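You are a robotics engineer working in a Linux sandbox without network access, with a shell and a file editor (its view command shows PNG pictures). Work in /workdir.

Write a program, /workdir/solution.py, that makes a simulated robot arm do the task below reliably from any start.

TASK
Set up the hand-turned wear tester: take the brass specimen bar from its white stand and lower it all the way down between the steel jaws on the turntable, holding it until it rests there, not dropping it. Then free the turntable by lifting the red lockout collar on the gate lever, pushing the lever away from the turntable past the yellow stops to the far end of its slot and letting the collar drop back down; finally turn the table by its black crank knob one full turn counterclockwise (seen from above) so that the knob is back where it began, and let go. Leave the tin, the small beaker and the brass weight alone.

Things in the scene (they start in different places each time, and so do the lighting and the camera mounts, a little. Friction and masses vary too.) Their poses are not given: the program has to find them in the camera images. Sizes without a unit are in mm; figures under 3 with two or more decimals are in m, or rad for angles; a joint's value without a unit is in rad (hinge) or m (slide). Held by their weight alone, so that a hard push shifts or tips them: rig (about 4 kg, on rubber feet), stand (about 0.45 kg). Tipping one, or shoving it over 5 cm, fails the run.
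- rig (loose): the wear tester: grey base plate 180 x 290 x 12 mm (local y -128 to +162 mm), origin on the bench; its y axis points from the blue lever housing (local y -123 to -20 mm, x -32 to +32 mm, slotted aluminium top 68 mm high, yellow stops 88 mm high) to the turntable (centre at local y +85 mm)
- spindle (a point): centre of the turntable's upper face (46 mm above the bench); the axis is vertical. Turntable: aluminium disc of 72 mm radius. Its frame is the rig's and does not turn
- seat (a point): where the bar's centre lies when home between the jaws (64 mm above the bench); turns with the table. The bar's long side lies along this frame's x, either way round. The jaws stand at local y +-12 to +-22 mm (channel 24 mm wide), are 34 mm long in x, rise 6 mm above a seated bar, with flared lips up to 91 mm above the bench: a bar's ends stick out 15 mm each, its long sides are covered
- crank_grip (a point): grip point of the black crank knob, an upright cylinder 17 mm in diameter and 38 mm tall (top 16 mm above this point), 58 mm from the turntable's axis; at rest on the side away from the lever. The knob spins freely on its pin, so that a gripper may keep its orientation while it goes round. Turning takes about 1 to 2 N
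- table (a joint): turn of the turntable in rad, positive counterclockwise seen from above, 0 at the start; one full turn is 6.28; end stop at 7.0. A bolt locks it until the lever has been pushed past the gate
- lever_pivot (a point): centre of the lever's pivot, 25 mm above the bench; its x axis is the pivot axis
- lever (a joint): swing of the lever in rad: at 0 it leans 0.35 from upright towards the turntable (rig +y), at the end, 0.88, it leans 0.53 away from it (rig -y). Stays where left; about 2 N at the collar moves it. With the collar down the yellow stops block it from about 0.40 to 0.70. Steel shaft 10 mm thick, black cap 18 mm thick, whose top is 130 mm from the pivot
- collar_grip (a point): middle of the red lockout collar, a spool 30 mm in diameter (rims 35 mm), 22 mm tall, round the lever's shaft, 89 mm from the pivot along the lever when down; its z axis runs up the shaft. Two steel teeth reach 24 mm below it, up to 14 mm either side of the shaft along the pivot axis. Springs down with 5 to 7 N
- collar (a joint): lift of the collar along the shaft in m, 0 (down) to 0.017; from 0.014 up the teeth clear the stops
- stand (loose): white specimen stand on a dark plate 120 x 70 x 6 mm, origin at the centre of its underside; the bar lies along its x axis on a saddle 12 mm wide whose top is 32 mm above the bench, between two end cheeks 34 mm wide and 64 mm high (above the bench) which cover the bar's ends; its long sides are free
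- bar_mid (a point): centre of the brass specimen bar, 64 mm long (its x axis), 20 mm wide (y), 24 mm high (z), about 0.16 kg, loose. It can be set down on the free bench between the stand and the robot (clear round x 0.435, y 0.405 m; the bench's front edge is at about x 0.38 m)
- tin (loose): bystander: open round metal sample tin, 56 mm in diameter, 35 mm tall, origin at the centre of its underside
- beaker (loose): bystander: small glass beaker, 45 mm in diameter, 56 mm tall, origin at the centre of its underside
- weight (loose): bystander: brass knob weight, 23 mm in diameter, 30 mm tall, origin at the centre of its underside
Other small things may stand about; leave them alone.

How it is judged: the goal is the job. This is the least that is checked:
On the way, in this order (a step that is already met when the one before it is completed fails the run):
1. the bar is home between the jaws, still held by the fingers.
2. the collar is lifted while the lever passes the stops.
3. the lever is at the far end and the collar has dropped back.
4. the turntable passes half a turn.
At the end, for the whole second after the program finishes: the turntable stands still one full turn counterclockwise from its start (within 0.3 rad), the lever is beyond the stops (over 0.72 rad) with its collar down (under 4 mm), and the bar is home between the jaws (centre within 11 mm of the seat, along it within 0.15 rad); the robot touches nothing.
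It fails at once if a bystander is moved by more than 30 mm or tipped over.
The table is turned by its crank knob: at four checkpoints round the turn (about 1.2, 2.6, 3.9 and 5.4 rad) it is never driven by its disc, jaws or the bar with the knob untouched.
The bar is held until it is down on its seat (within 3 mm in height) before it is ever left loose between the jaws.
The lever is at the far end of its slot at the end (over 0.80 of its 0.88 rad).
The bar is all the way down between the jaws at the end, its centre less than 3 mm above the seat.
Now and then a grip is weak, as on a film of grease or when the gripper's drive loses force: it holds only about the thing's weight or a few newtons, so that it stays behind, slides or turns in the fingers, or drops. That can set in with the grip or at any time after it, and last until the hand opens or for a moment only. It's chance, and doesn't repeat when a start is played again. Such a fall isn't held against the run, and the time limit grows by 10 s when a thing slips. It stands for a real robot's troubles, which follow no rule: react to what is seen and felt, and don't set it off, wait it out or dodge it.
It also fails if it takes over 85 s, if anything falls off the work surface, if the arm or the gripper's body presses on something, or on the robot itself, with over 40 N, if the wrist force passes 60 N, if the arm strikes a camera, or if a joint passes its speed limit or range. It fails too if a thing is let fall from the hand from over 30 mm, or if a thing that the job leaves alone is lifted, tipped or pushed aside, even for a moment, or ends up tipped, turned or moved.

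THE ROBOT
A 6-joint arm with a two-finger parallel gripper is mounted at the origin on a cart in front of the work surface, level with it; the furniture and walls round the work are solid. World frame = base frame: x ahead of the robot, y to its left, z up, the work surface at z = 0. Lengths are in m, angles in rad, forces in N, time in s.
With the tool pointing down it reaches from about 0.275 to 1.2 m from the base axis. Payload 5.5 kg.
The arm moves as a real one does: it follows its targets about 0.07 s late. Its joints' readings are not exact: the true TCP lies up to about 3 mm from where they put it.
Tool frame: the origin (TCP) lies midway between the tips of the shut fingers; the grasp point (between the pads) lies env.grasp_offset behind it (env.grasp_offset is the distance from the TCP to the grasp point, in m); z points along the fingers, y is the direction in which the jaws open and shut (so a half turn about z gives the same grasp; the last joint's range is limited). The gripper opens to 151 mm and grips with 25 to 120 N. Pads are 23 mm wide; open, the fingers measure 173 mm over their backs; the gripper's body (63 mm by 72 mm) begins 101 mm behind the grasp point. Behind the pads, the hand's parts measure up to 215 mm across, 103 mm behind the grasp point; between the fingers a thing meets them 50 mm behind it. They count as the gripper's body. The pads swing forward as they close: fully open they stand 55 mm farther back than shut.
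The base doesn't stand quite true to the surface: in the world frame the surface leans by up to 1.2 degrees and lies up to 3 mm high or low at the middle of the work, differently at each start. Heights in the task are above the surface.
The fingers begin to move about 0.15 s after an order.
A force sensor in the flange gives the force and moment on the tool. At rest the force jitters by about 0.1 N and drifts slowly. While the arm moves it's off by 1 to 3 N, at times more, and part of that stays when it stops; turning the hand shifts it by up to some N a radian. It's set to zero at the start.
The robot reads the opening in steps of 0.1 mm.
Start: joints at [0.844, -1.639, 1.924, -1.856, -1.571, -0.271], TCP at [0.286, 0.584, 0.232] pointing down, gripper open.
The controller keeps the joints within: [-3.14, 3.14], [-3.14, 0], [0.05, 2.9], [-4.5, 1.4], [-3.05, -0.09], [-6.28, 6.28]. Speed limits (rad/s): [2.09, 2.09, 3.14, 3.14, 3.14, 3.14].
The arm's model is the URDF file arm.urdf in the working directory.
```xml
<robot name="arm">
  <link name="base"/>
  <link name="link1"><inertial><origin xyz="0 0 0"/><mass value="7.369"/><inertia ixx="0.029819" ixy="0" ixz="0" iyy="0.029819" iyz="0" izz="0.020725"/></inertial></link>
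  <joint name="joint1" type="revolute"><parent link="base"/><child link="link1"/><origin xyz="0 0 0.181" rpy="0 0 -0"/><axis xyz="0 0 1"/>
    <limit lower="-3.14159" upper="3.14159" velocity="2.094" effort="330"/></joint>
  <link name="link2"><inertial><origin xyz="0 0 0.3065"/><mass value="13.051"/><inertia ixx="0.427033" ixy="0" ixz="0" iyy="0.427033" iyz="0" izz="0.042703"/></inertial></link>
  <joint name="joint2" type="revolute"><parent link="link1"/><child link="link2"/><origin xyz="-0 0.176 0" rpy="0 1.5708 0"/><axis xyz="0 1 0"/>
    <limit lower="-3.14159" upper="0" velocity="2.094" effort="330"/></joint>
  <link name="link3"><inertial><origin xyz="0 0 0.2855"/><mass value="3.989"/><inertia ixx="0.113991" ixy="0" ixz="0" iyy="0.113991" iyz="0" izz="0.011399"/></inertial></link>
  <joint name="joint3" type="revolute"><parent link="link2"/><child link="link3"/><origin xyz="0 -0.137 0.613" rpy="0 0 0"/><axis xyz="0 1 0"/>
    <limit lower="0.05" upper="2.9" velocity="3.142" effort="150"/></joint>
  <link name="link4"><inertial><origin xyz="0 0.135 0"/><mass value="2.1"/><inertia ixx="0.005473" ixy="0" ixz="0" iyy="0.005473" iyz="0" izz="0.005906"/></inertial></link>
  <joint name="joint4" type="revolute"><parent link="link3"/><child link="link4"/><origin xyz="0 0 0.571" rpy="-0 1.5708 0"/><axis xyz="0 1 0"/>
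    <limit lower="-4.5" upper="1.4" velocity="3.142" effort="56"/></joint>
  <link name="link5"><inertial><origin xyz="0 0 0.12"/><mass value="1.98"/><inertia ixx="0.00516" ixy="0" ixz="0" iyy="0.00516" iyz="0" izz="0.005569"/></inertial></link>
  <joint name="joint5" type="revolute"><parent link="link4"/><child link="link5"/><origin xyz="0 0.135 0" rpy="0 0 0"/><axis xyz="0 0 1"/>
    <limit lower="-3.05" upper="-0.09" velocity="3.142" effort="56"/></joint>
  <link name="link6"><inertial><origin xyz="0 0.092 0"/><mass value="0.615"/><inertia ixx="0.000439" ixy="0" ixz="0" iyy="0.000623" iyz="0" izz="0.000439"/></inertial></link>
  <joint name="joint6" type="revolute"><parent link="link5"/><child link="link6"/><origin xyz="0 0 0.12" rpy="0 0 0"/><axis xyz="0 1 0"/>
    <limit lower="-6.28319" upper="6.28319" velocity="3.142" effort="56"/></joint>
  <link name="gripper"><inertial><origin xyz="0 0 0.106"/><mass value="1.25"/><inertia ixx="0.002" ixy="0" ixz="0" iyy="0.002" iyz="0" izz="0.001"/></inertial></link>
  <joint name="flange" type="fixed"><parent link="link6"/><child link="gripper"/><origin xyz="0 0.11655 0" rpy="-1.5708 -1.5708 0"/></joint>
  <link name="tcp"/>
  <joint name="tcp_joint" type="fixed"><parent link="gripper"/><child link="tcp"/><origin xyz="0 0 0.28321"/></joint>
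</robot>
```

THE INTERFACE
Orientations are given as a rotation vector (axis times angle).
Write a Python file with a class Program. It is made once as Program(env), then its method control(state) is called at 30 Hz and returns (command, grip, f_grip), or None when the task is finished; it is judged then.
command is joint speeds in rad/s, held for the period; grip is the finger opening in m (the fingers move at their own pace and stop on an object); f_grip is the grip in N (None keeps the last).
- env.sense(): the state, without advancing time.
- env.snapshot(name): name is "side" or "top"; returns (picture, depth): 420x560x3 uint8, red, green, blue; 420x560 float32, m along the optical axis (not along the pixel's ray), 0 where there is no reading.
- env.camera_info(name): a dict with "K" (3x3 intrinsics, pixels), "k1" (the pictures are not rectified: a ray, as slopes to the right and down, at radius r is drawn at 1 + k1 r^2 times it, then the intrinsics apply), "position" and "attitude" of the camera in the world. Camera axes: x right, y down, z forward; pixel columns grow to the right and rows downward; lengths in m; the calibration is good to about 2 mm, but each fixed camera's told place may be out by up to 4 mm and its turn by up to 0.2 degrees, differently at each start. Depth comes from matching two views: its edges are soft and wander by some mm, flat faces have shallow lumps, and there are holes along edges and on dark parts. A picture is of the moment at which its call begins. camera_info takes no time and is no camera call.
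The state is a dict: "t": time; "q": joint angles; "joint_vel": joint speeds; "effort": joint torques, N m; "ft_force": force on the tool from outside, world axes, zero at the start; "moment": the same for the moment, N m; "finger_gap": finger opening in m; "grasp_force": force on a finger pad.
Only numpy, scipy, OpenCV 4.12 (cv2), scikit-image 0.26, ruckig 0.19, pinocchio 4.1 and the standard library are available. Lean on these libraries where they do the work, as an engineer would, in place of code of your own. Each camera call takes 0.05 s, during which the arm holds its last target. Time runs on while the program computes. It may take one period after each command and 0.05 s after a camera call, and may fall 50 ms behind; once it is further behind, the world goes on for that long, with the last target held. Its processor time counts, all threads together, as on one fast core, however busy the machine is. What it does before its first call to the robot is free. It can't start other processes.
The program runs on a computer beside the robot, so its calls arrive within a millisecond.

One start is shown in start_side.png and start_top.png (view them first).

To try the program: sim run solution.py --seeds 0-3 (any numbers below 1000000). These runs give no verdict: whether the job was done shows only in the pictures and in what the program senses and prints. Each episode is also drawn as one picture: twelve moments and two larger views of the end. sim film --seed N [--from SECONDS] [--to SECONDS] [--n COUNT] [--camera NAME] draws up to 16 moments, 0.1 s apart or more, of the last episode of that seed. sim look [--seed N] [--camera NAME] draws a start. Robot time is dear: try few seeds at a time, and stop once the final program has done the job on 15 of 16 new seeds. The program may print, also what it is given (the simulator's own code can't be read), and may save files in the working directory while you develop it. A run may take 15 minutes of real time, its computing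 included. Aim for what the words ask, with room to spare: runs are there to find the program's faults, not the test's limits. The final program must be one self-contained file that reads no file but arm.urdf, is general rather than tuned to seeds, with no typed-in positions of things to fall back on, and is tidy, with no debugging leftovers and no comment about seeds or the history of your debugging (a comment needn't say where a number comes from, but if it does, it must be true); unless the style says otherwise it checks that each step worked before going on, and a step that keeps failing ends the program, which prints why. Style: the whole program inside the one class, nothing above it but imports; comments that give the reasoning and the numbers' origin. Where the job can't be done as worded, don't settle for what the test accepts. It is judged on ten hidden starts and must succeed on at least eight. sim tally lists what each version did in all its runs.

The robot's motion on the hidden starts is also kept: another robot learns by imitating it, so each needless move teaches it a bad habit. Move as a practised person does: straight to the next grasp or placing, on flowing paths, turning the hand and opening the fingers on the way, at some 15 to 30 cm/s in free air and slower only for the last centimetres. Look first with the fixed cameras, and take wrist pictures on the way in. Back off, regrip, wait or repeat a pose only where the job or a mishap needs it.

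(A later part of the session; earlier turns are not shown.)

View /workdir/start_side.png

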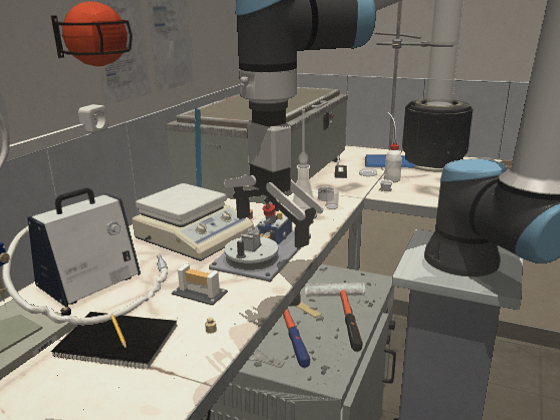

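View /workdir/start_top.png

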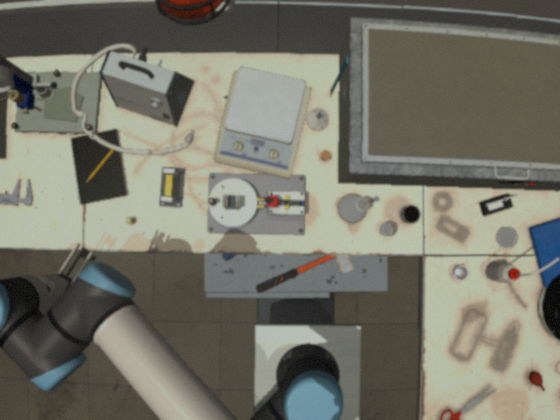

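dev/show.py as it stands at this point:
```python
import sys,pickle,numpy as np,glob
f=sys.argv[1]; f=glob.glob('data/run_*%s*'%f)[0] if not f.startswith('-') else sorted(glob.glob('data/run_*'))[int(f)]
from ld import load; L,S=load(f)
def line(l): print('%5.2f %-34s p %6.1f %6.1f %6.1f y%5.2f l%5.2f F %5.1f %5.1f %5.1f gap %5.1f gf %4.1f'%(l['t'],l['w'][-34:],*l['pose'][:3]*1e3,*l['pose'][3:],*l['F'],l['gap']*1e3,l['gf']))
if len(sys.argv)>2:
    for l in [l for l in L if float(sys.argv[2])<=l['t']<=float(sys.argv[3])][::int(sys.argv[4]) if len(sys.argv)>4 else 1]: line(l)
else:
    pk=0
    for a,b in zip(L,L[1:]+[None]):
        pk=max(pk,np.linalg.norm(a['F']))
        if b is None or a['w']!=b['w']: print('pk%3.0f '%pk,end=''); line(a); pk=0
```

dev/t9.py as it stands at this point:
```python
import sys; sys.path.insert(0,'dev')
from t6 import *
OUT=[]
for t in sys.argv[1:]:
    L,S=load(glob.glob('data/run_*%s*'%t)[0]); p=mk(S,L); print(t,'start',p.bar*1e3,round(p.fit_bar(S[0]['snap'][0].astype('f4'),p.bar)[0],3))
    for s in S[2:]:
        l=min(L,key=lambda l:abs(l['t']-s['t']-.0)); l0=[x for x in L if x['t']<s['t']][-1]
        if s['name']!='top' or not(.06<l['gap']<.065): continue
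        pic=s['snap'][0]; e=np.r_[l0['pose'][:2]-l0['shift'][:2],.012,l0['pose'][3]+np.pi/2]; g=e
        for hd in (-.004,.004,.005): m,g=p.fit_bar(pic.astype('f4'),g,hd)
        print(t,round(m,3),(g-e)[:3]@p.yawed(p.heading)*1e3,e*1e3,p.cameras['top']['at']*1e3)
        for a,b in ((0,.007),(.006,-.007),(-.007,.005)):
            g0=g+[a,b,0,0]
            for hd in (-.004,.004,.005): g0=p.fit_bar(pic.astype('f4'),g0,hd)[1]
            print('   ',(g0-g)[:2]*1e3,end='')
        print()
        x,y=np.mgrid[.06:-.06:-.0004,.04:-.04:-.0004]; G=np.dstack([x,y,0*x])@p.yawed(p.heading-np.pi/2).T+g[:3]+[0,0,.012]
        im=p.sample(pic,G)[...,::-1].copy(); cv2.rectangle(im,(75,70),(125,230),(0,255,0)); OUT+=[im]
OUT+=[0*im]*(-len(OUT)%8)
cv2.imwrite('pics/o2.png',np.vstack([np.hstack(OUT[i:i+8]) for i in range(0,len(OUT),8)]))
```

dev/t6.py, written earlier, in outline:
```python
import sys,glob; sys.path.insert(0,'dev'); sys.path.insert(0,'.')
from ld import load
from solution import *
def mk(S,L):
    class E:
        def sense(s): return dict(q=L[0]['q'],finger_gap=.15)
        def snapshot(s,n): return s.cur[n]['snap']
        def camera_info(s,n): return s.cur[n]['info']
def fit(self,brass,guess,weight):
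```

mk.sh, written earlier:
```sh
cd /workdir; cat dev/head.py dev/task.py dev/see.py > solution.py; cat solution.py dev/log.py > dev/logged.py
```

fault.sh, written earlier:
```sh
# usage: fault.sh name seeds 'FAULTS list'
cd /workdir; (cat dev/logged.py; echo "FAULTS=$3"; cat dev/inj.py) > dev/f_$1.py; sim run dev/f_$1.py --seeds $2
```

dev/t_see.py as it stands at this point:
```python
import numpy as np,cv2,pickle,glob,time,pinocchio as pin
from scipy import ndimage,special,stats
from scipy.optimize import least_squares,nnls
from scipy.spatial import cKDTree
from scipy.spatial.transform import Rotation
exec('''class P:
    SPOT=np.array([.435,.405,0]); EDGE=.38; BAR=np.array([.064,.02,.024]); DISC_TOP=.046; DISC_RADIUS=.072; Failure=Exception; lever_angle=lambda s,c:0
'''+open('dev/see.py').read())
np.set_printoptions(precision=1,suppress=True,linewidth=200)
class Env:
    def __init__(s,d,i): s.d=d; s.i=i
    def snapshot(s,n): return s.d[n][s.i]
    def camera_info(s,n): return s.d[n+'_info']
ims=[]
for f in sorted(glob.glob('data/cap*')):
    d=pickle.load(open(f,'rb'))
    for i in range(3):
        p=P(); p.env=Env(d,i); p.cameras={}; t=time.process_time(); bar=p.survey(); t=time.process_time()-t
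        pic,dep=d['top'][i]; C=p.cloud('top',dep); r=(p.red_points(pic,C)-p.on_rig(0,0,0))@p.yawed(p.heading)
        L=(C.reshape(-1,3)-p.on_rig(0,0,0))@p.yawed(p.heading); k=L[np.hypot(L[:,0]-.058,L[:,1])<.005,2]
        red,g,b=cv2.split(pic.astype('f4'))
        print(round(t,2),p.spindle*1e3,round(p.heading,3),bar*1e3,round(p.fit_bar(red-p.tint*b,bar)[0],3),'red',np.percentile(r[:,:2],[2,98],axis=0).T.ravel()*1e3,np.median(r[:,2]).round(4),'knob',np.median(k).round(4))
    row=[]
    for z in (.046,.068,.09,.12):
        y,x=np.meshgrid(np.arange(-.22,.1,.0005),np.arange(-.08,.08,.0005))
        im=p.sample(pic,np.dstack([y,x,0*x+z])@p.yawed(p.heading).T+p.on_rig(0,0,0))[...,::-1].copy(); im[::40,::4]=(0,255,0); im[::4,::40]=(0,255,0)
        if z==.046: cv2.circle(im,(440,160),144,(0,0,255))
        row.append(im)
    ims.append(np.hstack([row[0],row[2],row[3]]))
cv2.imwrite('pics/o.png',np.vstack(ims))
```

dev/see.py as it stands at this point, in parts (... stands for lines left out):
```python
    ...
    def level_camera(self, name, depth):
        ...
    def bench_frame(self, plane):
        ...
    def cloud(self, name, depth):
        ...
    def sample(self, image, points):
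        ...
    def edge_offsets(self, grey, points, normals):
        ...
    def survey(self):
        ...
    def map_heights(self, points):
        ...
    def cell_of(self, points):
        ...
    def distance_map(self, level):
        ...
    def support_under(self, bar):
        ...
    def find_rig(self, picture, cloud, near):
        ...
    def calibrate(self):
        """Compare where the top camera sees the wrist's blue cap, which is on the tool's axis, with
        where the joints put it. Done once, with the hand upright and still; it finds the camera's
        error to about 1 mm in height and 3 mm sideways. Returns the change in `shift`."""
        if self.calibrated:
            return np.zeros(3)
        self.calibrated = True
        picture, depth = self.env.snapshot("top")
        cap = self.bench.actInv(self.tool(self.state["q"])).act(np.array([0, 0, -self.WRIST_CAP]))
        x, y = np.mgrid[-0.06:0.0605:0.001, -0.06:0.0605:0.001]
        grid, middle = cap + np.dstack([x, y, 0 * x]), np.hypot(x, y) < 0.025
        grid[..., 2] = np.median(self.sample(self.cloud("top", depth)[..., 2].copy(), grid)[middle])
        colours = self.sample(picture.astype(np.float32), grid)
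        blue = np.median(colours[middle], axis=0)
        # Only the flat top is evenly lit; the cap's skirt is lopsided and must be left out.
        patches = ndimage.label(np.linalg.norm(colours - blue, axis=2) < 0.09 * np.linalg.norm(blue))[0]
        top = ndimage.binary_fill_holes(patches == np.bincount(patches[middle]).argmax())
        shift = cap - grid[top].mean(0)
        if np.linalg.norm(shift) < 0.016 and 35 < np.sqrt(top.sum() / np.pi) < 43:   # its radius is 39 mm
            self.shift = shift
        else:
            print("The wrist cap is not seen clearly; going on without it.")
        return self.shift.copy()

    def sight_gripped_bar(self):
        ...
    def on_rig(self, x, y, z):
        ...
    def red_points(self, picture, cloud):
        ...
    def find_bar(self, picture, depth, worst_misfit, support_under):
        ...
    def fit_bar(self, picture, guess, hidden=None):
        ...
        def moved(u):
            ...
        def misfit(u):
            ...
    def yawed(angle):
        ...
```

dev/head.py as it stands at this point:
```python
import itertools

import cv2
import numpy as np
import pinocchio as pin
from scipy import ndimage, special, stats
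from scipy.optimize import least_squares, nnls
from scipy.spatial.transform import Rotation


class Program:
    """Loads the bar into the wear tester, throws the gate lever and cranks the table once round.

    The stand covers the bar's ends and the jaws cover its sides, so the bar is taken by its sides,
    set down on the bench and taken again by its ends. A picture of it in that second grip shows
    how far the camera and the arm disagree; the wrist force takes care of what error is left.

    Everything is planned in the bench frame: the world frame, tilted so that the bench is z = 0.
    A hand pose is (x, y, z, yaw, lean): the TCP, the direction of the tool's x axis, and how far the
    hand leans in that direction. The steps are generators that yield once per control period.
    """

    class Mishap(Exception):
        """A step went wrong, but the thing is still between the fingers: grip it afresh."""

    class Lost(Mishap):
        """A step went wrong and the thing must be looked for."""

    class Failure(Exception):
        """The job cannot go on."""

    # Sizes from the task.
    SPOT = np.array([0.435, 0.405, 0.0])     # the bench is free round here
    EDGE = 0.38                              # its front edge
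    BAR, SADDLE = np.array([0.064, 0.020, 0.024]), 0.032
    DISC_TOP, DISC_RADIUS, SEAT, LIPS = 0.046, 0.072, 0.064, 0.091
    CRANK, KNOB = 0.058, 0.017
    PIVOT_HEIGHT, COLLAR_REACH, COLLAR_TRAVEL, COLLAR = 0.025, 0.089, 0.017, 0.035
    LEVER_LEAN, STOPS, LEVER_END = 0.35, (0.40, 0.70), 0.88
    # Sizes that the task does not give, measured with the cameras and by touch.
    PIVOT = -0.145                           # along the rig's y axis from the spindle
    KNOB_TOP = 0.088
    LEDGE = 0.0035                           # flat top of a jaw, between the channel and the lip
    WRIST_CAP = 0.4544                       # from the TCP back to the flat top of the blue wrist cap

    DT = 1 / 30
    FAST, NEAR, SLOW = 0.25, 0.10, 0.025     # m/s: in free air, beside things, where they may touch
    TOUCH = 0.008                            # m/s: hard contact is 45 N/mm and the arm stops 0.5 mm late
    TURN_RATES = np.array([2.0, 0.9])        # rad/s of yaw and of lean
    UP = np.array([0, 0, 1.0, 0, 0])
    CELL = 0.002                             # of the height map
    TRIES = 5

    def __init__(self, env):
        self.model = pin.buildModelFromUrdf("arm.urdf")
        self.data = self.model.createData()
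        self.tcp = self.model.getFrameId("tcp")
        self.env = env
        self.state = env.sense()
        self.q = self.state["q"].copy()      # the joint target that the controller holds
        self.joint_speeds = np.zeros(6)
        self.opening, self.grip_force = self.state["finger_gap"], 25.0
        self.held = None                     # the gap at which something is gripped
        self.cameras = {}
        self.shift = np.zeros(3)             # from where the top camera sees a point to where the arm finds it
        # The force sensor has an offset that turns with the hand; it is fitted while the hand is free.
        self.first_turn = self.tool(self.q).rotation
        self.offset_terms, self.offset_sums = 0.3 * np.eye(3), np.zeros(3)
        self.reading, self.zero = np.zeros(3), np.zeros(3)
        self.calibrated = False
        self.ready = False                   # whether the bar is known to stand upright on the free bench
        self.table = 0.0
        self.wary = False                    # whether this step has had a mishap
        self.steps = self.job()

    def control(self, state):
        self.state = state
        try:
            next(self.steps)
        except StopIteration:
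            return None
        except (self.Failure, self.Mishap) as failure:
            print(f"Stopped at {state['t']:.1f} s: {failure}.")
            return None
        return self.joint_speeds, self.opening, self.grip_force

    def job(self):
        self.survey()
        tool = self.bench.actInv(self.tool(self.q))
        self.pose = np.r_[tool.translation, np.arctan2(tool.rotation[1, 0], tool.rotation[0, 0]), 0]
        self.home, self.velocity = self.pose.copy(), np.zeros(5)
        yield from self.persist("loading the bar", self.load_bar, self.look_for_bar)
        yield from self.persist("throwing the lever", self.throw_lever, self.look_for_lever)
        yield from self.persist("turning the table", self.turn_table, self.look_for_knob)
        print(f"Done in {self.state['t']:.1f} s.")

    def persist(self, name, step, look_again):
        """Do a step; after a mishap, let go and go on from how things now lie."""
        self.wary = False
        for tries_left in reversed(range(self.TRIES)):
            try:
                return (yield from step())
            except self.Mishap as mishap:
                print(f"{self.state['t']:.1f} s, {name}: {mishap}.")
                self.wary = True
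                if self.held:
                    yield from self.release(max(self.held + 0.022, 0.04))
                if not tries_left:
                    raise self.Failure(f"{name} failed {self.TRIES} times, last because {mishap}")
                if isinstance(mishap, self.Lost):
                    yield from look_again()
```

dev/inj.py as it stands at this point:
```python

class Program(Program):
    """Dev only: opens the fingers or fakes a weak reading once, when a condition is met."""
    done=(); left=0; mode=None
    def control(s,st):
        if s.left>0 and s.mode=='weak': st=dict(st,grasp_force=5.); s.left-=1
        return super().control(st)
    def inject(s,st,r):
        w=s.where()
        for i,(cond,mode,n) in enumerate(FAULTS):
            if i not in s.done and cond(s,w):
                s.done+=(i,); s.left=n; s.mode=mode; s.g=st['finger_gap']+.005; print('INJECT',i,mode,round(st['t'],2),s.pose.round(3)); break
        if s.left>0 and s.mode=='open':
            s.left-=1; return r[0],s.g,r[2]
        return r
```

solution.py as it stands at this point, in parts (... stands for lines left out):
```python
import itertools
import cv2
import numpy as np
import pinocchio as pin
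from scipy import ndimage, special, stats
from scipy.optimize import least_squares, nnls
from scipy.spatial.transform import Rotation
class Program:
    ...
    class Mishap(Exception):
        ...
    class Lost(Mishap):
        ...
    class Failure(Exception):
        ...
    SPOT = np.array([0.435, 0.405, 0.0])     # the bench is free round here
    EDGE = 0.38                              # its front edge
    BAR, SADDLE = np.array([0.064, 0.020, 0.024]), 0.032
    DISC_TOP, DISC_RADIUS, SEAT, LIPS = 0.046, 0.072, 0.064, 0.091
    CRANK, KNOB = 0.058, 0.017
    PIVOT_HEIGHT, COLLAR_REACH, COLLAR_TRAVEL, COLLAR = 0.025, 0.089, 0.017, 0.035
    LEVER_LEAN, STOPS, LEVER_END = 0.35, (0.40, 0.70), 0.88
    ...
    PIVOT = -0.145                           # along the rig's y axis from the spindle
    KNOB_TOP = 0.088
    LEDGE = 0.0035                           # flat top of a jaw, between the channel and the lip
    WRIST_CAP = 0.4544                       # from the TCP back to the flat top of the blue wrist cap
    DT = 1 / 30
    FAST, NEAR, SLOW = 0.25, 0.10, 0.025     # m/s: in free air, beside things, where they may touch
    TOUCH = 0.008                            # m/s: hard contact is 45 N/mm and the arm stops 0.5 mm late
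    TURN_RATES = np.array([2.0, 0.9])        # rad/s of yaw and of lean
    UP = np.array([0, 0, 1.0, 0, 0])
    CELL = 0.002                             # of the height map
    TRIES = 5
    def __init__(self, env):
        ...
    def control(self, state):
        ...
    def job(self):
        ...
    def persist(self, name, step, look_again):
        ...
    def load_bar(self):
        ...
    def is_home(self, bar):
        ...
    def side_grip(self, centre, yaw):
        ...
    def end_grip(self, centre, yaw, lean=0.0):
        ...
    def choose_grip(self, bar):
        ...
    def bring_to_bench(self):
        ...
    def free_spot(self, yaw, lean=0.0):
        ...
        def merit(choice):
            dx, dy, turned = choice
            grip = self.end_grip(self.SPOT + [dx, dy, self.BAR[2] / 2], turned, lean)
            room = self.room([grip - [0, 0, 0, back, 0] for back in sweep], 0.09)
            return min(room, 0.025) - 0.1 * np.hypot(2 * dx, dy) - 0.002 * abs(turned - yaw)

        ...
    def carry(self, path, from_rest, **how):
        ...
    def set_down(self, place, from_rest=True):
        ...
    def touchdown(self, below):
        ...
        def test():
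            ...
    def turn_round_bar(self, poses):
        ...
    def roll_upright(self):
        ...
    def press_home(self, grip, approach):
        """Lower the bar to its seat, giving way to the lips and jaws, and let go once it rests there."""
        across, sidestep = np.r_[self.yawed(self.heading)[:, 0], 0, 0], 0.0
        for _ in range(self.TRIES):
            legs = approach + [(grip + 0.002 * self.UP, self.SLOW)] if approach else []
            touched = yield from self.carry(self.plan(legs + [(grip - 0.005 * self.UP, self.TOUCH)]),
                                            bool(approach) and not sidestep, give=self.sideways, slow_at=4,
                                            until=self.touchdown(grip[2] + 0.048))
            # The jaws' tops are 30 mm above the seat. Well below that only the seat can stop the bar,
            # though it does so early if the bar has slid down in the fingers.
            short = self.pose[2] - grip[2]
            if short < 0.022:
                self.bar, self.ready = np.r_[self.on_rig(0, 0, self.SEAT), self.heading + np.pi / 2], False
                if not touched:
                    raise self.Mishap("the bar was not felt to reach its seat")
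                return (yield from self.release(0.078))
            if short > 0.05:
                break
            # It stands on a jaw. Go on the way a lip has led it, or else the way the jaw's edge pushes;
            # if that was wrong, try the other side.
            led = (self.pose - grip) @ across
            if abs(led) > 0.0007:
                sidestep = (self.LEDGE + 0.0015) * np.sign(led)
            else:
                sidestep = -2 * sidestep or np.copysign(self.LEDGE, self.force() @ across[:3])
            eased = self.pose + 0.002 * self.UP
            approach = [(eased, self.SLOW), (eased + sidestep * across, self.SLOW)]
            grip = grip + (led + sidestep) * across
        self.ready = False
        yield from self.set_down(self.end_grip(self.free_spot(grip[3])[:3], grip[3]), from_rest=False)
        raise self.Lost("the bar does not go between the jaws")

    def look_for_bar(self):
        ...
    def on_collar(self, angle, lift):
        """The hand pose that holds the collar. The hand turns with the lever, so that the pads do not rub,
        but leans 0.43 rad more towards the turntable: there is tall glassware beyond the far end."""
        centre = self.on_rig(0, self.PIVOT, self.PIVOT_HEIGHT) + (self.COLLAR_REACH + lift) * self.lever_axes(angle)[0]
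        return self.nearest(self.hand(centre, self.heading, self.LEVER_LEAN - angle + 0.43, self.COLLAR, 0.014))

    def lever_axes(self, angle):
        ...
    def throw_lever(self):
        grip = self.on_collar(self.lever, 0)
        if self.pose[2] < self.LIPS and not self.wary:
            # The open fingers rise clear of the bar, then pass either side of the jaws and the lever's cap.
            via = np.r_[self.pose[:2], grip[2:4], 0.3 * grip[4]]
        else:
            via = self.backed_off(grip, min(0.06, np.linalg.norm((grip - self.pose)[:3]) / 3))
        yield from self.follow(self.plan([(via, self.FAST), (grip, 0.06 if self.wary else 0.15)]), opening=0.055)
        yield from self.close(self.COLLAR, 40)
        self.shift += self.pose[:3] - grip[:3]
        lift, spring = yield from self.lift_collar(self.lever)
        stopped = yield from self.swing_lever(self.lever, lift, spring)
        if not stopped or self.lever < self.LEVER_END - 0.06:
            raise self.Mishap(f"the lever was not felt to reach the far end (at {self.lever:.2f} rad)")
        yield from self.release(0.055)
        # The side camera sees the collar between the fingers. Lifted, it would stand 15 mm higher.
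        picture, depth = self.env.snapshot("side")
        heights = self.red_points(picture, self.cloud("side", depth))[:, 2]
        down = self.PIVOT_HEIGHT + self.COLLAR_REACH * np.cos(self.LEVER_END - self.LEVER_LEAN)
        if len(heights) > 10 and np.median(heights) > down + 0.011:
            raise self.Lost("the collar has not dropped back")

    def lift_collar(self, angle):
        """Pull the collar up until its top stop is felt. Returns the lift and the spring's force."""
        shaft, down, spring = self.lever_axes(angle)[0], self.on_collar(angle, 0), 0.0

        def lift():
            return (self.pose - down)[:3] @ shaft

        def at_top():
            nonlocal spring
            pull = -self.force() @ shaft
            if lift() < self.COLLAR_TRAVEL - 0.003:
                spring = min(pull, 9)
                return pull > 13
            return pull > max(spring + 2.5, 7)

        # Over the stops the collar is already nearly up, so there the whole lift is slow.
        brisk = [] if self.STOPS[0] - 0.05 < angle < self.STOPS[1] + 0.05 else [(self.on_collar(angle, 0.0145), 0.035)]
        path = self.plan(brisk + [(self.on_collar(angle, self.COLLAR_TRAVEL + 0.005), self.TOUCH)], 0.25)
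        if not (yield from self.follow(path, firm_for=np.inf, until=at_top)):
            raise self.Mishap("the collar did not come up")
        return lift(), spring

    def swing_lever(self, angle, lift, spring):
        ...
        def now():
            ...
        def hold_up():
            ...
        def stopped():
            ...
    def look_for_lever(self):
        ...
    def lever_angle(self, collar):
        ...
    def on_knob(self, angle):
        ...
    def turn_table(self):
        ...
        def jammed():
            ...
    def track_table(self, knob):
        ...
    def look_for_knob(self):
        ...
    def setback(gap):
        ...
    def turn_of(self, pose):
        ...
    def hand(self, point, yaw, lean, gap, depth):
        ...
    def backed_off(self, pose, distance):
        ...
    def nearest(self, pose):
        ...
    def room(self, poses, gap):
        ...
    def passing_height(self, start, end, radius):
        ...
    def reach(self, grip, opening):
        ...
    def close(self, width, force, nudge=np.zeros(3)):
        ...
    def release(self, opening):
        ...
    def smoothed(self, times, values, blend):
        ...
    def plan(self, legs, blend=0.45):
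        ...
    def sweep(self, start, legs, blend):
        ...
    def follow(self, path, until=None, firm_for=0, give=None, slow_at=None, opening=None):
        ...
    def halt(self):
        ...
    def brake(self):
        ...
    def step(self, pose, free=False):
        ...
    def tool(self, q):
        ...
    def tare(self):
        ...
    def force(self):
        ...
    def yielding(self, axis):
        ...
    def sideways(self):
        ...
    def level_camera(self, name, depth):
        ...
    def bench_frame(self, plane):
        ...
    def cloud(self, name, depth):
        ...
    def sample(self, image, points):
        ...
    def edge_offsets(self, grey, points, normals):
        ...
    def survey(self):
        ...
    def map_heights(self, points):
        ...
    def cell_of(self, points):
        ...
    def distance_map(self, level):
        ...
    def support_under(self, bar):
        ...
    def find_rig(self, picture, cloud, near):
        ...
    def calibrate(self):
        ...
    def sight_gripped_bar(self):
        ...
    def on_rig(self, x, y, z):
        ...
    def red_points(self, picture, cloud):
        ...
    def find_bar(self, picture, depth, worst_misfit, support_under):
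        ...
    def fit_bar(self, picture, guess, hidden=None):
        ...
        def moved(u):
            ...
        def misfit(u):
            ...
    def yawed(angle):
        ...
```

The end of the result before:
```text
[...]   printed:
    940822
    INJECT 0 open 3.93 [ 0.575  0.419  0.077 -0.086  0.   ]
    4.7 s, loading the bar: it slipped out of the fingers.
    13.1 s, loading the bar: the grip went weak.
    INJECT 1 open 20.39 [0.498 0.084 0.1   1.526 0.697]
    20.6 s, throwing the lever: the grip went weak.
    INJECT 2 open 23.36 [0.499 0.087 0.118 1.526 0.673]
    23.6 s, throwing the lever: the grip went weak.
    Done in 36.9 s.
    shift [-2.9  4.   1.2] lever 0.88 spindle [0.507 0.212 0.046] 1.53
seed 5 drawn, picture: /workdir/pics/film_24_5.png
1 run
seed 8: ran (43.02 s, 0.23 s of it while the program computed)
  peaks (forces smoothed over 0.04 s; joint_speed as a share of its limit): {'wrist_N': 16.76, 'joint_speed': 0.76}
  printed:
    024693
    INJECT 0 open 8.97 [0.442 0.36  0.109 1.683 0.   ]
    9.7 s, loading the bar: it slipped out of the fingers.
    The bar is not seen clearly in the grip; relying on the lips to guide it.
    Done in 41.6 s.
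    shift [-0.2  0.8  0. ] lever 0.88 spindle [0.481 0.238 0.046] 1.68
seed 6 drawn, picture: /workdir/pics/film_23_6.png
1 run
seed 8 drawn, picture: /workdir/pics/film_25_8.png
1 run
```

```bash
cd /workdir; python3 dev/show.py 376291|cut -c1-130; echo; python3 dev/show.py 024693 | head -32;  python3 dev/t9.py 024693 940822 376291
```

View /workdir/pics/film_25_8.png

View /workdir/pics/o2.png

```text
pk  3  2.60 ad_bar/bring_to_bench/reach/follow p  532.6  412.5   39.4 y-0.29 l 0.00 F   0.0  -0.2   0.3 gap  50.0 gf  0.0
pk  5  3.35 load_bar/bring_to_bench/close      p  533.8  414.8   42.9 y-0.29 l 0.00 F  -0.8   0.0   2.6 gap  18.5 gf 25.1
pk  3  5.75 ing_to_bench/set_down/carry/follow p  426.5  388.0   10.4 y-0.11 l 0.00 F   0.9  -0.9   2.3 gap  18.5 gf 24.9
pk 13  5.82 o_bench/set_down/carry/follow/halt p  426.5  388.0   10.9 y-0.11 l 0.00 F  -1.9  -2.6  12.9 gap  18.5 gf 25.7
pk  7  6.05 ar/bring_to_bench/set_down/release p  426.5  388.0   10.9 y-0.11 l 0.00 F   0.8  -0.8   2.7 gap  24.9 gf  0.0
pk  2  7.28 load_bar/turn_round_bar/follow     p  426.5  388.0    2.8 y 1.47 l 0.00 F  -0.3  -0.6  -0.0 gap  90.0 gf  0.0
pk  8  7.92 load_bar/close                     p  426.5  388.0    2.8 y 1.47 l 0.00 F  -0.5  -0.5   4.9 gap  62.6 gf 42.2
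pk  5 10.47 load_bar/press_home/carry/follow   p  519.7  231.9   72.6 y 1.47 l 0.00 F  -0.1   1.2   1.5 gap  61.2 gf  0.0
pk  2 10.50 _bar/press_home/carry/follow/brake p  519.7  231.9   72.6 y 1.47 l 0.00 F  -0.3   1.5   1.7 gap  58.9 gf  0.0
pk  2 10.73 release                            p  519.7  231.9   72.6 y 1.47 l 0.00 F  -0.2   0.6   2.0 gap  65.0 gf  0.0
pk  3 13.72 look_for_bar/follow                p  285.9  587.6  225.2 y 1.11 l 0.00 F  -0.6   0.4  -0.7 gap  84.7 gf  0.0
pk  4 17.43 load_bar/reach/follow              p  519.7  231.9   54.8 y 1.47 l 0.00 F  -0.1   0.5   0.3 gap  90.0 gf  0.0
pk  9 18.07 load_bar/close                     p  519.7  231.9   54.8 y 1.47 l 0.00 F  -0.9  -0.6   5.9 gap  62.6 gf 41.7
pk  6 18.10 load_bar/press_home/carry/follow   p  519.7  231.9   54.8 y 1.47 l 0.00 F  -0.9  -0.4   5.9 gap  62.6 gf 41.7
pk  6 18.17 d_bar/press_home/carry/follow/halt p  519.7  231.9   54.8 y 1.47 l 0.00 F  -1.0  -0.7   5.8 gap  62.6 gf 41.7
pk  6 18.40 load_bar/press_home/release        p  519.7  231.9   54.8 y 1.47 l 0.00 F  -0.1  -0.4   0.1 gap  69.0 gf  0.0
pk  3 19.97 throw_lever/follow                 p  505.3   96.3  102.8 y 1.47 l 0.63 F  -0.2  -0.6  -0.1 gap  55.0 gf  0.0
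pk 23 20.67 throw_lever/close                  p  508.9   95.9  102.8 y 1.47 l 0.63 F  -8.1   6.2  18.9 gap  31.7 gf 38.2
pk 20 21.83 throw_lever/lift_collar/follow     p  509.3   99.8  122.0 y 1.47 l 0.63 F   4.7  -0.1  -8.8 gap  31.4 gf 40.8
pk 20 21.90 hrow_lever/lift_collar/follow/halt p  509.3   99.7  121.4 y 1.47 l 0.63 F   7.7  -2.9 -18.7 gap  31.3 gf 41.9
pk 17 22.83 throw_lever/swing_lever/follow     p  505.8   59.4  117.4 y 1.47 l 0.20 F   3.8   3.2 -11.4 gap  31.3 gf 42.5
pk 13 22.90 row_lever/swing_lever/follow/brake p  505.7   58.5  117.1 y 1.47 l 0.19 F   3.9   2.0 -12.1 gap  31.3 gf  5.0
pk 23 23.13 release                            p  505.7   58.5  117.1 y 1.47 l 0.19 F  -0.7   0.6  -0.0 gap  37.7 gf  0.0
pk  1 23.73 throw_lever/follow                 p  505.5   63.1   99.2 y 1.47 l 0.19 F  -0.5  -0.2  -0.3 gap  55.0 gf  0.0
pk  8 24.43 throw_lever/close                  p  505.9   63.0   99.2 y 1.47 l 0.19 F  -3.3   0.8   7.0 gap  32.0 gf 39.3
pk 14 25.57 throw_lever/lift_collar/follow     p  505.7   61.1  107.1 y 1.47 l 0.19 F   5.8   2.2 -12.0 gap  31.9 gf 41.3
pk 22 25.63 hrow_lever/lift_collar/follow/halt p  505.7   61.2  106.6 y 1.47 l 0.19 F   9.5   3.0 -19.6 gap  31.8 gf 42.0
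pk 18 26.90 throw_lever/swing_lever/follow     p  504.3   38.8   94.6 y 1.47 l-0.12 F   3.0  11.0  -4.5 gap  31.8 gf 43.4
pk 13 26.97 hrow_lever/swing_lever/follow/halt p  504.4   39.3   94.9 y 1.47 l-0.12 F   1.1  13.2   0.0 gap  31.8 gf 43.8
pk 18 27.20 throw_lever/release                p  504.4   39.3   94.9 y 1.47 l-0.12 F   0.5   1.1   0.3 gap  38.2 gf  0.0
pk  3 29.35 turn_table/reach/follow            p  529.8  289.2   67.1 y 1.47 l 0.00 F  -0.1   0.2  -0.3 gap  40.0 gf  0.0
pk  6 30.02 turn_table/close                   p  529.8  289.2   67.1 y 1.47 l 0.00 F  -1.0  -0.8   4.0 gap  14.8 gf 29.6
pk 16 32.12 turn_table/follow                  p  468.4  209.0   67.1 y 1.47 l 0.00 F -10.0  -1.1   8.3 gap  14.7 gf 30.9
pk 13 32.18 turn_table/follow/brake            p  468.8  208.1   67.1 y 1.47 l 0.00 F  -9.5  -2.7   8.1 gap  14.7 gf  5.0
pk 12 32.42 release                            p  468.8  208.1   67.1 y 1.47 l 0.00 F  -0.1   0.3  -0.2 gap  21.1 gf  0.0
pk  4 32.75 turn_table/reach/follow            p  469.2  211.5   67.1 y 1.47 l 0.00 F  -1.5  -3.8  -0.2 gap  40.0 gf  1.3
pk 11 33.42 turn_table/close                   p  469.2  211.6   67.1 y 1.47 l 0.00 F  -3.6   2.2   7.9 gap  14.8 gf 29.3
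pk 19 35.18 turn_table/follow                  p  534.0  179.4   67.1 y 1.47 l 0.00 F  -1.3  13.8   6.9 gap  14.7 gf 31.6
pk 14 35.25 turn_table/follow/brake            p  534.7  179.6   67.1 y 1.47 l 0.00 F   2.1   4.0  -0.7 gap  19.3 gf  0.0
pk  5 35.62 release                            p  534.7  179.6   67.1 y 1.47 l 0.00 F   1.0   4.3  -0.2 gap  21.2 gf  0.0
pk  1 36.02 turn_table/reach/follow            p  533.4  174.3   67.1 y 1.47 l 0.00 F   0.6   0.3  -0.2 gap  40.0 gf  0.0
pk  6 36.68 turn_table/close                   p  533.4  174.3   67.1 y 1.47 l 0.00 F  -0.8   0.6   3.9 gap  14.8 gf 29.6
pk 19 40.08 turn_table/follow                  p  525.7  288.7   67.1 y 1.47 l 0.00 F   0.2  -5.1   5.1 gap  14.8 gf 29.9
pk  7 40.32 turn_table/release                 p  525.7  288.7   67.1 y 1.47 l 0.00 F   0.2  -0.2   0.3 gap  21.1 gf  0.0
pk  2 41.15 turn_table/follow                  p  525.7  288.7  127.1 y 1.47 l 0.00 F   0.0   0.2   0.9 gap  40.0 gf  0.0

pk  3  2.71 ad_bar/bring_to_bench/reach/follow p  568.4  410.4   39.4 y-0.09 l 0.00 F  -0.8  -0.5   0.0 gap  50.0 gf  0.0
pk  6  3.46 load_bar/bring_to_bench/close      p  570.9  412.8   39.4 y-0.09 l 0.00 F  -0.0   0.2   2.3 gap  18.4 gf 25.3
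pk  1  6.03 ing_to_bench/set_down/carry/follow p  427.5  407.4    6.6 y 0.11 l 0.00 F   0.0  -0.6   0.6 gap  18.4 gf 24.9
pk 10  6.09 o_bench/set_down/carry/follow/halt p  427.5  407.4    7.2 y 0.11 l 0.00 F  -1.4  -1.0  10.0 gap  18.4 gf 26.1
pk  2  6.33 ar/bring_to_bench/set_down/release p  427.5  407.4    7.2 y 0.11 l 0.00 F   0.3   0.0   2.3 gap  24.7 gf  0.0
pk  2  7.56 load_bar/turn_round_bar/follow     p  427.5  407.4   -0.7 y 1.68 l 0.00 F   0.1   1.4   0.4 gap  90.0 gf  0.0
pk  8  8.19 load_bar/close                     p  427.5  407.4   -0.7 y 1.68 l 0.00 F  -0.8  -0.5   4.9 gap  62.6 gf 42.3
pk  6  9.44 load_bar/press_home/carry/follow   p  473.5  258.2  117.1 y 1.68 l 0.00 F   0.0   0.0   0.0 gap  61.2 gf  0.0
pk  2  9.64 _bar/press_home/carry/follow/brake p  478.4  242.1  115.5 y 1.68 l 0.00 F  -0.2  -1.7   1.6 gap  58.6 gf  0.0
pk  3  9.88 release                            p  478.4  242.1  115.5 y 1.68 l 0.00 F   0.1   0.5   2.0 gap  65.0 gf  0.0
pk  2 10.47 look_for_bar/follow                p  478.4  242.1  150.0 y 1.68 l 0.00 F   0.3   0.1  -0.3 gap  84.7 gf  0.0
pk  3 13.08 ad_bar/bring_to_bench/reach/follow p  443.6  406.8    7.4 y 0.25 l 0.00 F  -0.6  -0.8  -0.2 gap  50.0 gf  0.0
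pk  7 13.68 load_bar/bring_to_bench/close      p  443.6  406.8    7.4 y 0.25 l 0.00 F  -0.6   0.1   4.3 gap  22.4 gf 25.1
pk  4 15.12 ing_to_bench/set_down/carry/follow p  423.8  405.7    7.1 y 0.11 l 0.00 F  -0.2  -0.5  -1.4 gap  22.2 gf 25.1
pk  9 15.18 o_bench/set_down/carry/follow/halt p  423.8  405.7    7.7 y 0.11 l 0.00 F  -1.6  -1.2   8.9 gap  22.2 gf 26.2
pk  1 15.42 ar/bring_to_bench/set_down/release p  423.8  405.7    7.7 y 0.11 l 0.00 F   0.0  -0.3   0.5 gap  28.6 gf  0.0
pk  2 17.52 roll_upright/turn_round_bar/follow p  424.2  402.4    8.7 y 1.68 l 0.79 F   0.4  -0.5  -0.9 gap  90.0 gf  0.0
pk 10 18.18 load_bar/roll_upright/close        p  424.2  402.4    8.7 y 1.68 l 0.79 F  -0.7   0.2   6.5 gap  62.0 gf 41.6
pk  6 21.55 roll_upright/set_down/carry/follow p  435.2  405.8    6.3 y 0.11 l-0.79 F   0.6  -0.2   2.7 gap  61.9 gf 43.4
pk  7 21.62 upright/set_down/carry/follow/halt p  435.2  405.8    6.8 y 0.11 l-0.79 F  -0.0  -0.5   6.6 gap  61.9 gf 43.6
pk  3 21.85 _bar/roll_upright/set_down/release p  435.2  405.8    6.8 y 0.11 l-0.79 F   1.0   0.0   1.1 gap  68.3 gf  0.0
pk  2 23.18 load_bar/turn_round_bar/follow     p  433.8  405.7   -0.7 y 0.11 l 0.00 F  -0.5   0.3  -0.7 gap  90.0 gf  0.0
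pk  8 23.82 load_bar/close                     p  433.8  405.7   -0.7 y 0.11 l 0.00 F  -0.7  -0.2   4.6 gap  62.6 gf 42.6
pk  5 27.33 load_bar/press_home/carry/follow   p  479.4  238.9   50.9 y 1.68 l 0.00 F  -0.2   1.3  -0.4 gap  62.5 gf 43.1
pk 10 27.40 d_bar/press_home/carry/follow/halt p  479.4  238.9   51.5 y 1.68 l 0.00 F  -2.0   0.9  10.2 gap  62.5 gf 44.0
pk  4 27.63 load_bar/press_home/release        p  479.4  238.9   51.5 y 1.68 l 0.00 F  -0.4   1.0   1.5 gap  68.9 gf  0.0
pk  3 29.20 throw_lever/follow                 p  493.7  111.9   97.8 y 1.68 l 0.75 F  -0.4  -0.8  -0.6 gap  55.0 gf  0.0
pk 14 29.90 throw_lever/close                  p  494.7  112.0   97.8 y 1.68 l 0.75 F  -5.9   4.7  11.5 gap  31.6 gf 38.9
pk 13 31.00 throw_lever/lift_collar/follow     p  494.0  118.0  115.9 y 1.68 l 0.75 F   4.2  -2.6  -8.4 gap  31.4 gf 40.9
pk 20 31.07 hrow_lever/lift_collar/follow/halt p  494.0  117.9  115.3 y 1.68 l 0.75 F   8.0  -5.9 -17.4 gap  31.3 gf 41.9
pk 17 33.30 throw_lever/swing_lever/follow     p  503.1   40.9  100.0 y 1.68 l-0.12 F  -1.3  10.3  -3.5 gap  31.3 gf 43.2
pk 13 33.37 hrow_lever/swing_lever/follow/halt p  503.0   41.5  100.5 y 1.68 l-0.12 F  -2.6  12.9  -0.4 gap  31.3 gf 43.4
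024693 start [ 568.4  410.4   44.  3048.9] 0.008
024693 0.012 [ 1.3 -3.9  0. ] [ 425.   405.    12.  3253.6] [ 381.1  117.6 1413. ]
    [-0.  0.]    [-0. -0.]    [-0.  0.]
024693 0.639 [-4.3 -3.4  0. ] [ 435.   405.    12.  1682.8] [ 381.1  117.6 1413. ]
    [-0.3  1.1]    [  2.8 -19. ]    [-0.7  0.2]
940822 start [ 575.3  416.3   44.  3055.1] 0.003
940822 0.036 [-0.6 -4.5  0. ] [ 424.2  405.    12.  3096.5] [ 395.1   85.6 1422.4]
    [ 0. -0.]    [0. 0.]    [0. 0.]
940822 0.038 [0.2 0.5 0. ] [ 429.4  404.2   12.  3096.5] [ 395.1   85.6 1422.4]
    [-0.  -0.1]    [-0. -0.]    [-0.  -0.1]
376291 start [ 532.6  412.5   44.  2852.9] 0.005
376291 0.027 [ 3.5 -3.9  0. ] [ 425.   385.    12.  3036.4] [ 382.9  109.3 1427.4]
    [-0.  0.]    [ 0. -0.]    [-0.  0.]
```

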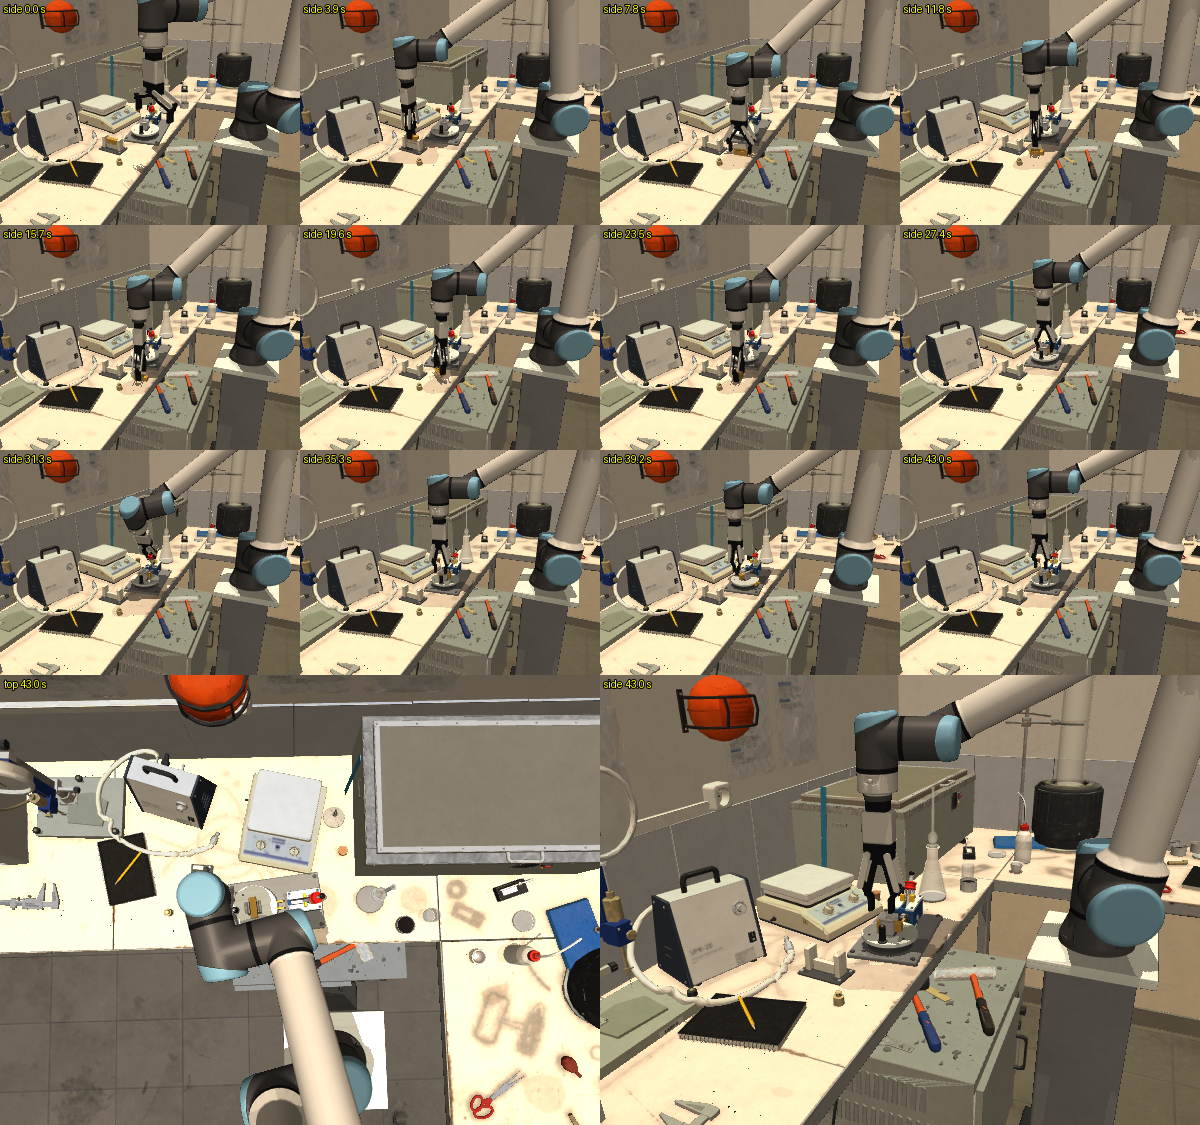

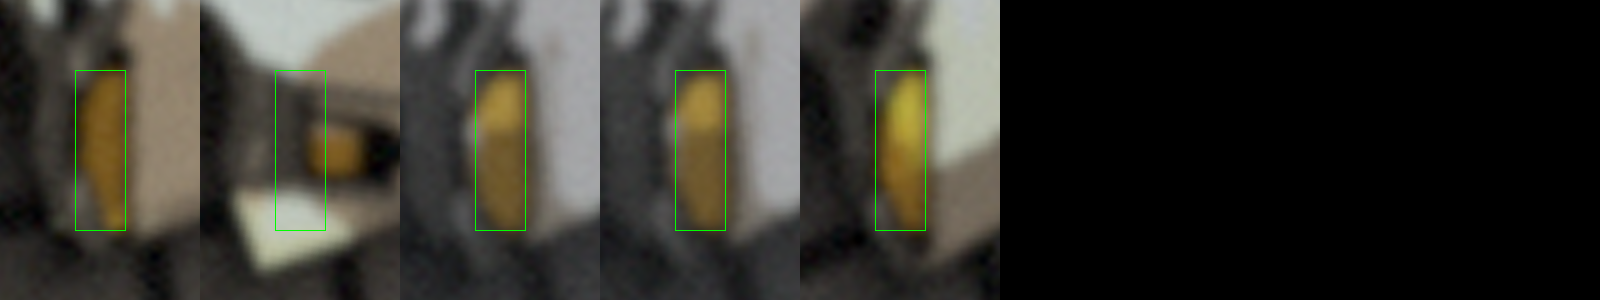

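```bash
cd /workdir; cat > dev/t11.py <<'E'
import sys; sys.path.insert(0,'dev')
from t6 import *
for t in sys.argv[1:]:
    L,S=load(glob.glob('data/run_*%s*'%t)[0]); p=mk(S,L); R=p.yawed(p.heading); f=lambda v:(v[:3]@R)[:2]*1e3
    cap=[l for l in L if l['shift'].any()][0]['shift']
    s=[s for s in S[3:] if s['name']=='top' and .06<min(L,key=lambda l:abs(l['t']-s['t']))['gap']<.065][0]
    l0=[x for x in L if x['t']<s['t']][-1]; p.env.cur['top']=s; p.pose=l0['pose']; p.shift=l0['shift']; sight=p.shift-p.sight_gripped_bar()
    col=[l for l in L if 'lift_collar' in l['w']][-1]['shift']
    W=[l for l in L if 'swing' in l['w']]; p.shift=0*cap; p.pose=W[-1]['pose']; end=f(W[-1]['pose']-p.on_collar(.88,.017))
    K=np.array([l['act'][:2] for l in L if l['w']=='turn_table/follow' and l['gap']<.016]); K=K[len(K)//3:]
    c=np.linalg.lstsq(np.c_[2*K,np.ones(len(K))],(K**2).sum(1),rcond=None)[0]
    print(t,round(p.heading,2),'cap',f(cap),'sight',f(sight),'collar',f(col),'leverend',end,'crank',f(np.r_[c[:2]-p.spindle[:2],0]),'r',round(1e3*np.sqrt(c[2]+c[:2]@c[:2]),1))
E
python3 dev/t11.py 460349 111458 366514 062481 140036 376291 940822 024693
```

```text
460349 1.42 cap [-0.9 -3. ] sight [-4.7 -2.8] collar [-4.6 -1.6] leverend [-5.8 -1.6] crank [-4.4 -0.9] r 57.9
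111458 1.4 cap [ 0.  -0.1] sight [-1.6  5.3] collar [-1.6  4.3] leverend [-3.6  3.6] crank [-1.3  5.1] r 57.9
366514 1.6 cap [ 3.6 -2. ] sight [3.4 2.5] collar [3.3 1.1] leverend [2.3 0.8] crank [3.6 1.7] r 57.9
062481 1.39 cap [ 1.6 -4. ] sight [-1.5 -1.6] collar [ 1.6 -4.4] leverend [-1.1 -5.1] crank [ 2.  -1.9] r 57.8
140036 1.46 cap [ 2.3 -1.5] sight [-0.5  3.7] collar [-0.5  3.2] leverend [-1.9  2.9] crank [-0.2  3.5] r 57.9
376291 1.47 cap [ 3.2 -1.1] sight [-0.3  2.8] collar [-0.3 -1.2] leverend [ 3.5 -2.2] crank [-0.2 -1. ] r 55.9
940822 1.53 cap [ 3.2 -1.4] sight [3.8 3. ] collar [3.8 3. ] leverend [-1.3  2.8] crank [4.  2.9] r 58.0
024693 1.68 cap [ 2.1 -2.8] sight [0.8 1.1] collar [0.8 0.1] leverend [-1.  -0.3] crank [1.1 0.9] r 57.9
```

```bash
cd /workdir; python3 - <<'E'
exec(open('dev/ed.py').read())
s=open('dev/see.py').read()
s=sub(s,'''        cap = self.bench.actInv(self.tool(self.state["q"])).act(np.array([0, 0, -self.WRIST_CAP]))
''','''        tool = self.tool(self.state["q"])
        outwards = self.data.oMi[5].rotation[:, 2]
        cap = self.bench.actInv(tool.translation - self.CAP_BACK * tool.rotation[:, 2] - self.CAP_ASIDE * outwards)
''')
s=sub(s,"the wrist's blue cap, which is on the tool's axis, with\n        where the joints put it. Done once, with the hand upright and still; it finds the camera's\n        error to about 1 mm in height and 3 mm sideways. Returns the change in `shift`.","the wrist's blue cap with where the joints put it. Done\n        once, with the hand upright and still; good to about 2 mm. Returns the change in `shift`.")
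open('dev/see.py','w').write(s)
h=open('dev/head.py').read()
h=cut(h,"    WRIST_CAP","\n\n","    CAP_BACK, CAP_ASIDE = 0.4544, 0.004      # middle of the wrist cap's flat top: behind the TCP, towards joint 4")
h=sub(h,"        self.table = 0.0\n","        self.collar_offset = np.zeros(3)     # how far the hand had to give way to centre on the collar\n        self.table = 0.0\n")
open('dev/head.py','w').write(h)
t=open('dev/task.py').read()
t=sub(t,"        self.shift += self.pose[:3] - grip[:3]\n","        self.collar_offset += self.pose[:3] - grip[:3]\n")
t=sub(t,"        centre = self.on_rig(0, self.PIVOT, self.PIVOT_HEIGHT) + (self.COLLAR_REACH","        pivot = self.on_rig(0, self.PIVOT, self.PIVOT_HEIGHT) + self.collar_offset\n        centre = pivot + (self.COLLAR_REACH")
t=sub(t,"            return min(room, 0.025) - 0.1","            if np.linalg.norm(self.backed_off(grip, 0.4)[:2]) < 0.4:   # the wrist would crowd the arm's base\n                return -1\n            return min(room, 0.025) - 0.1")
t=cut(t,"            legs = approach + [","            if short > 0.05:",'''            legs = approach + [(grip + 0.002 * self.UP, self.SLOW)] if approach else []
            try:
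                touched = yield from self.carry(self.plan(legs + [(grip - 0.005 * self.UP, self.TOUCH)]),
                                                from_rest=bool(approach) and not sidestep, give=self.sideways,
                                                slow_at=4, until=self.touchdown(grip[2] + 0.048))
            except self.Lost:
                if np.linalg.norm((self.pose - grip)[:3]) > 0.022:
                    raise
                touched = False              # lost between the jaws, it can only be on its seat
            # The jaws' tops are 30 mm above the seat. Well below that only the seat can stop the bar,
            # though it does so early if the bar has slid down in the fingers.
            short = self.pose[2] - grip[2]
            if short <= 0.022:
                self.bar, self.ready = np.r_[self.on_rig(0, 0, self.SEAT), self.heading + np.pi / 2], False
                if not touched:
                    raise self.Mishap("the bar was not felt to reach its seat in the fingers")
                return (yield from self.release(0.078))
''')
t=sub(t,"(self.on_collar(angle, 0.0145), 0.035)","(self.on_collar(angle, 0.015), 0.035)")
t=sub(t,"self.COLLAR_TRAVEL + 0.005), self.TOUCH)","self.COLLAR_TRAVEL + 0.005), 0.006)")
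open('dev/task.py','w').write(t)
i=open('dev/inj.py').read()
i=sub(i,"        return super().control(st)","        if s.left>-6 and s.mode=='grease':\n            st=dict(st,grasp_force=40.,finger_gap=min(st['finger_gap'],s.g-.005)) if s.held else st\n            if s.left<=0: s.left-=1\n        return super().control(st)")
i=sub(i,"s.mode=='open':","s.mode in('open','grease') and s.held:")
i=sub(i,"        return r\n","        if s.mode=='grease' and not s.held: s.left=-9\n        return r\n")
open('dev/inj.py','w').write(i)
E
sh dev/mk.sh
sh dev/fault.sh a 9 "[(lambda s,w:'press_home/carry' in w and s.pose[2]<.08 and s.pose[1]<.26 and s.velocity[2]<0,'open',8),(lambda s,w:'swing' in w and abs(s.pose[4])<.66,'grease',3),(lambda s,w:w=='turn_table/follow' and s.table>2.5,'grease',14)]" &
sh dev/fault.sh b 10 "[(lambda s,w:'press_home/carry' in w and s.pose[2]>.1 and s.pose[1]<.32,'open',8),(lambda s,w:'swing' in w and abs(s.pose[4])<.3,'grease',14)]" &
sh dev/fault.sh c 11 "[(lambda s,w:'set_down/carry' in w and s.pose[0]<.53,'open',8),(lambda s,w:'press_home/carry' in w and s.pose[2]<.112 and s.pose[1]<.26 and s.velocity[2]<0,'open',8)]"; wait
```

```text
seed 9: ran (39.71 s, 0.19 s of it while the program computed)
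  peaks (forces smoothed over 0.04 s; joint_speed as a share of its limit): {'wrist_N': 27.67, 'joint_speed': 0.63}
  printed:
    438053
    INJECT 0 open 10.49 [0.519 0.202 0.079 1.432 0.   ]
    11.0 s, loading the bar: the bar was not felt to reach its seat in the fingers.
    12.8 s, loading the bar: the fingers closed to 56 mm.
    INJECT 1 grease 24.76 [0.505 0.072 0.121 1.432 0.649]
    25.0 s, throwing the lever: the lever was not felt to reach the far end (at 0.19 rad).
    INJECT 2 grease 34.84 [0.481 0.159 0.067 1.432 0.   ]
    Done in 38.3 s.
    shift [-8.2 -1.4  3.6] lever 0.88 spindle [0.527 0.204 0.046] 1.43
seed 9 drawn, picture: /workdir/pics/film_27_9.png
1 run
seed 10: ran (49.93 s, 0.24 s of it while the program computed)
  peaks (forces smoothed over 0.04 s; joint_speed as a share of its limit): {'wrist_N': 21.87, 'joint_speed': 0.63}
  printed:
    634207
    INJECT 0 open 8.91 [0.456 0.318 0.114 1.415 0.   ]
    9.6 s, loading the bar: it slipped out of the fingers.
    INJECT 1 grease 29.09 [0.51  0.044 0.118 1.415 0.293]
    29.8 s, throwing the lever: the grip went weak.
    31.5 s, throwing the lever: the fingers closed to 26 mm.
    Done in 48.5 s.
    shift [-4.4 -1.8  1.8] lever 0.85 spindle [0.535 0.209 0.046] 1.41
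seed 11: ran (59.16 s, 0.29 s of it while the program computed)
  peaks (forces smoothed over 0.04 s; joint_speed as a share of its limit): {'wrist_N': 14.88, 'joint_speed': 0.63}
  printed:
    372936
    INJECT 0 open 3.83 [ 0.529  0.425  0.082 -0.223  0.   ]
    4.5 s, loading the bar: it slipped out of the fingers.
    INJECT 1 open 25.69 [ 0.499  0.221  0.11  -1.767  0.   ]
    26.2 s, loading the bar: it slipped out of the fingers.
    39.2 s, loading the bar: the grip went weak.
    Done in 57.8 s.
    shift [5.2 0.9 1.7] lever 0.877 spindle [0.491 0.217 0.046] 1.38
seed 10 drawn, picture: /workdir/pics/film_26_10.png
1 run
seed 11 drawn, picture: /workdir/pics/film_28_11.png
1 run
```

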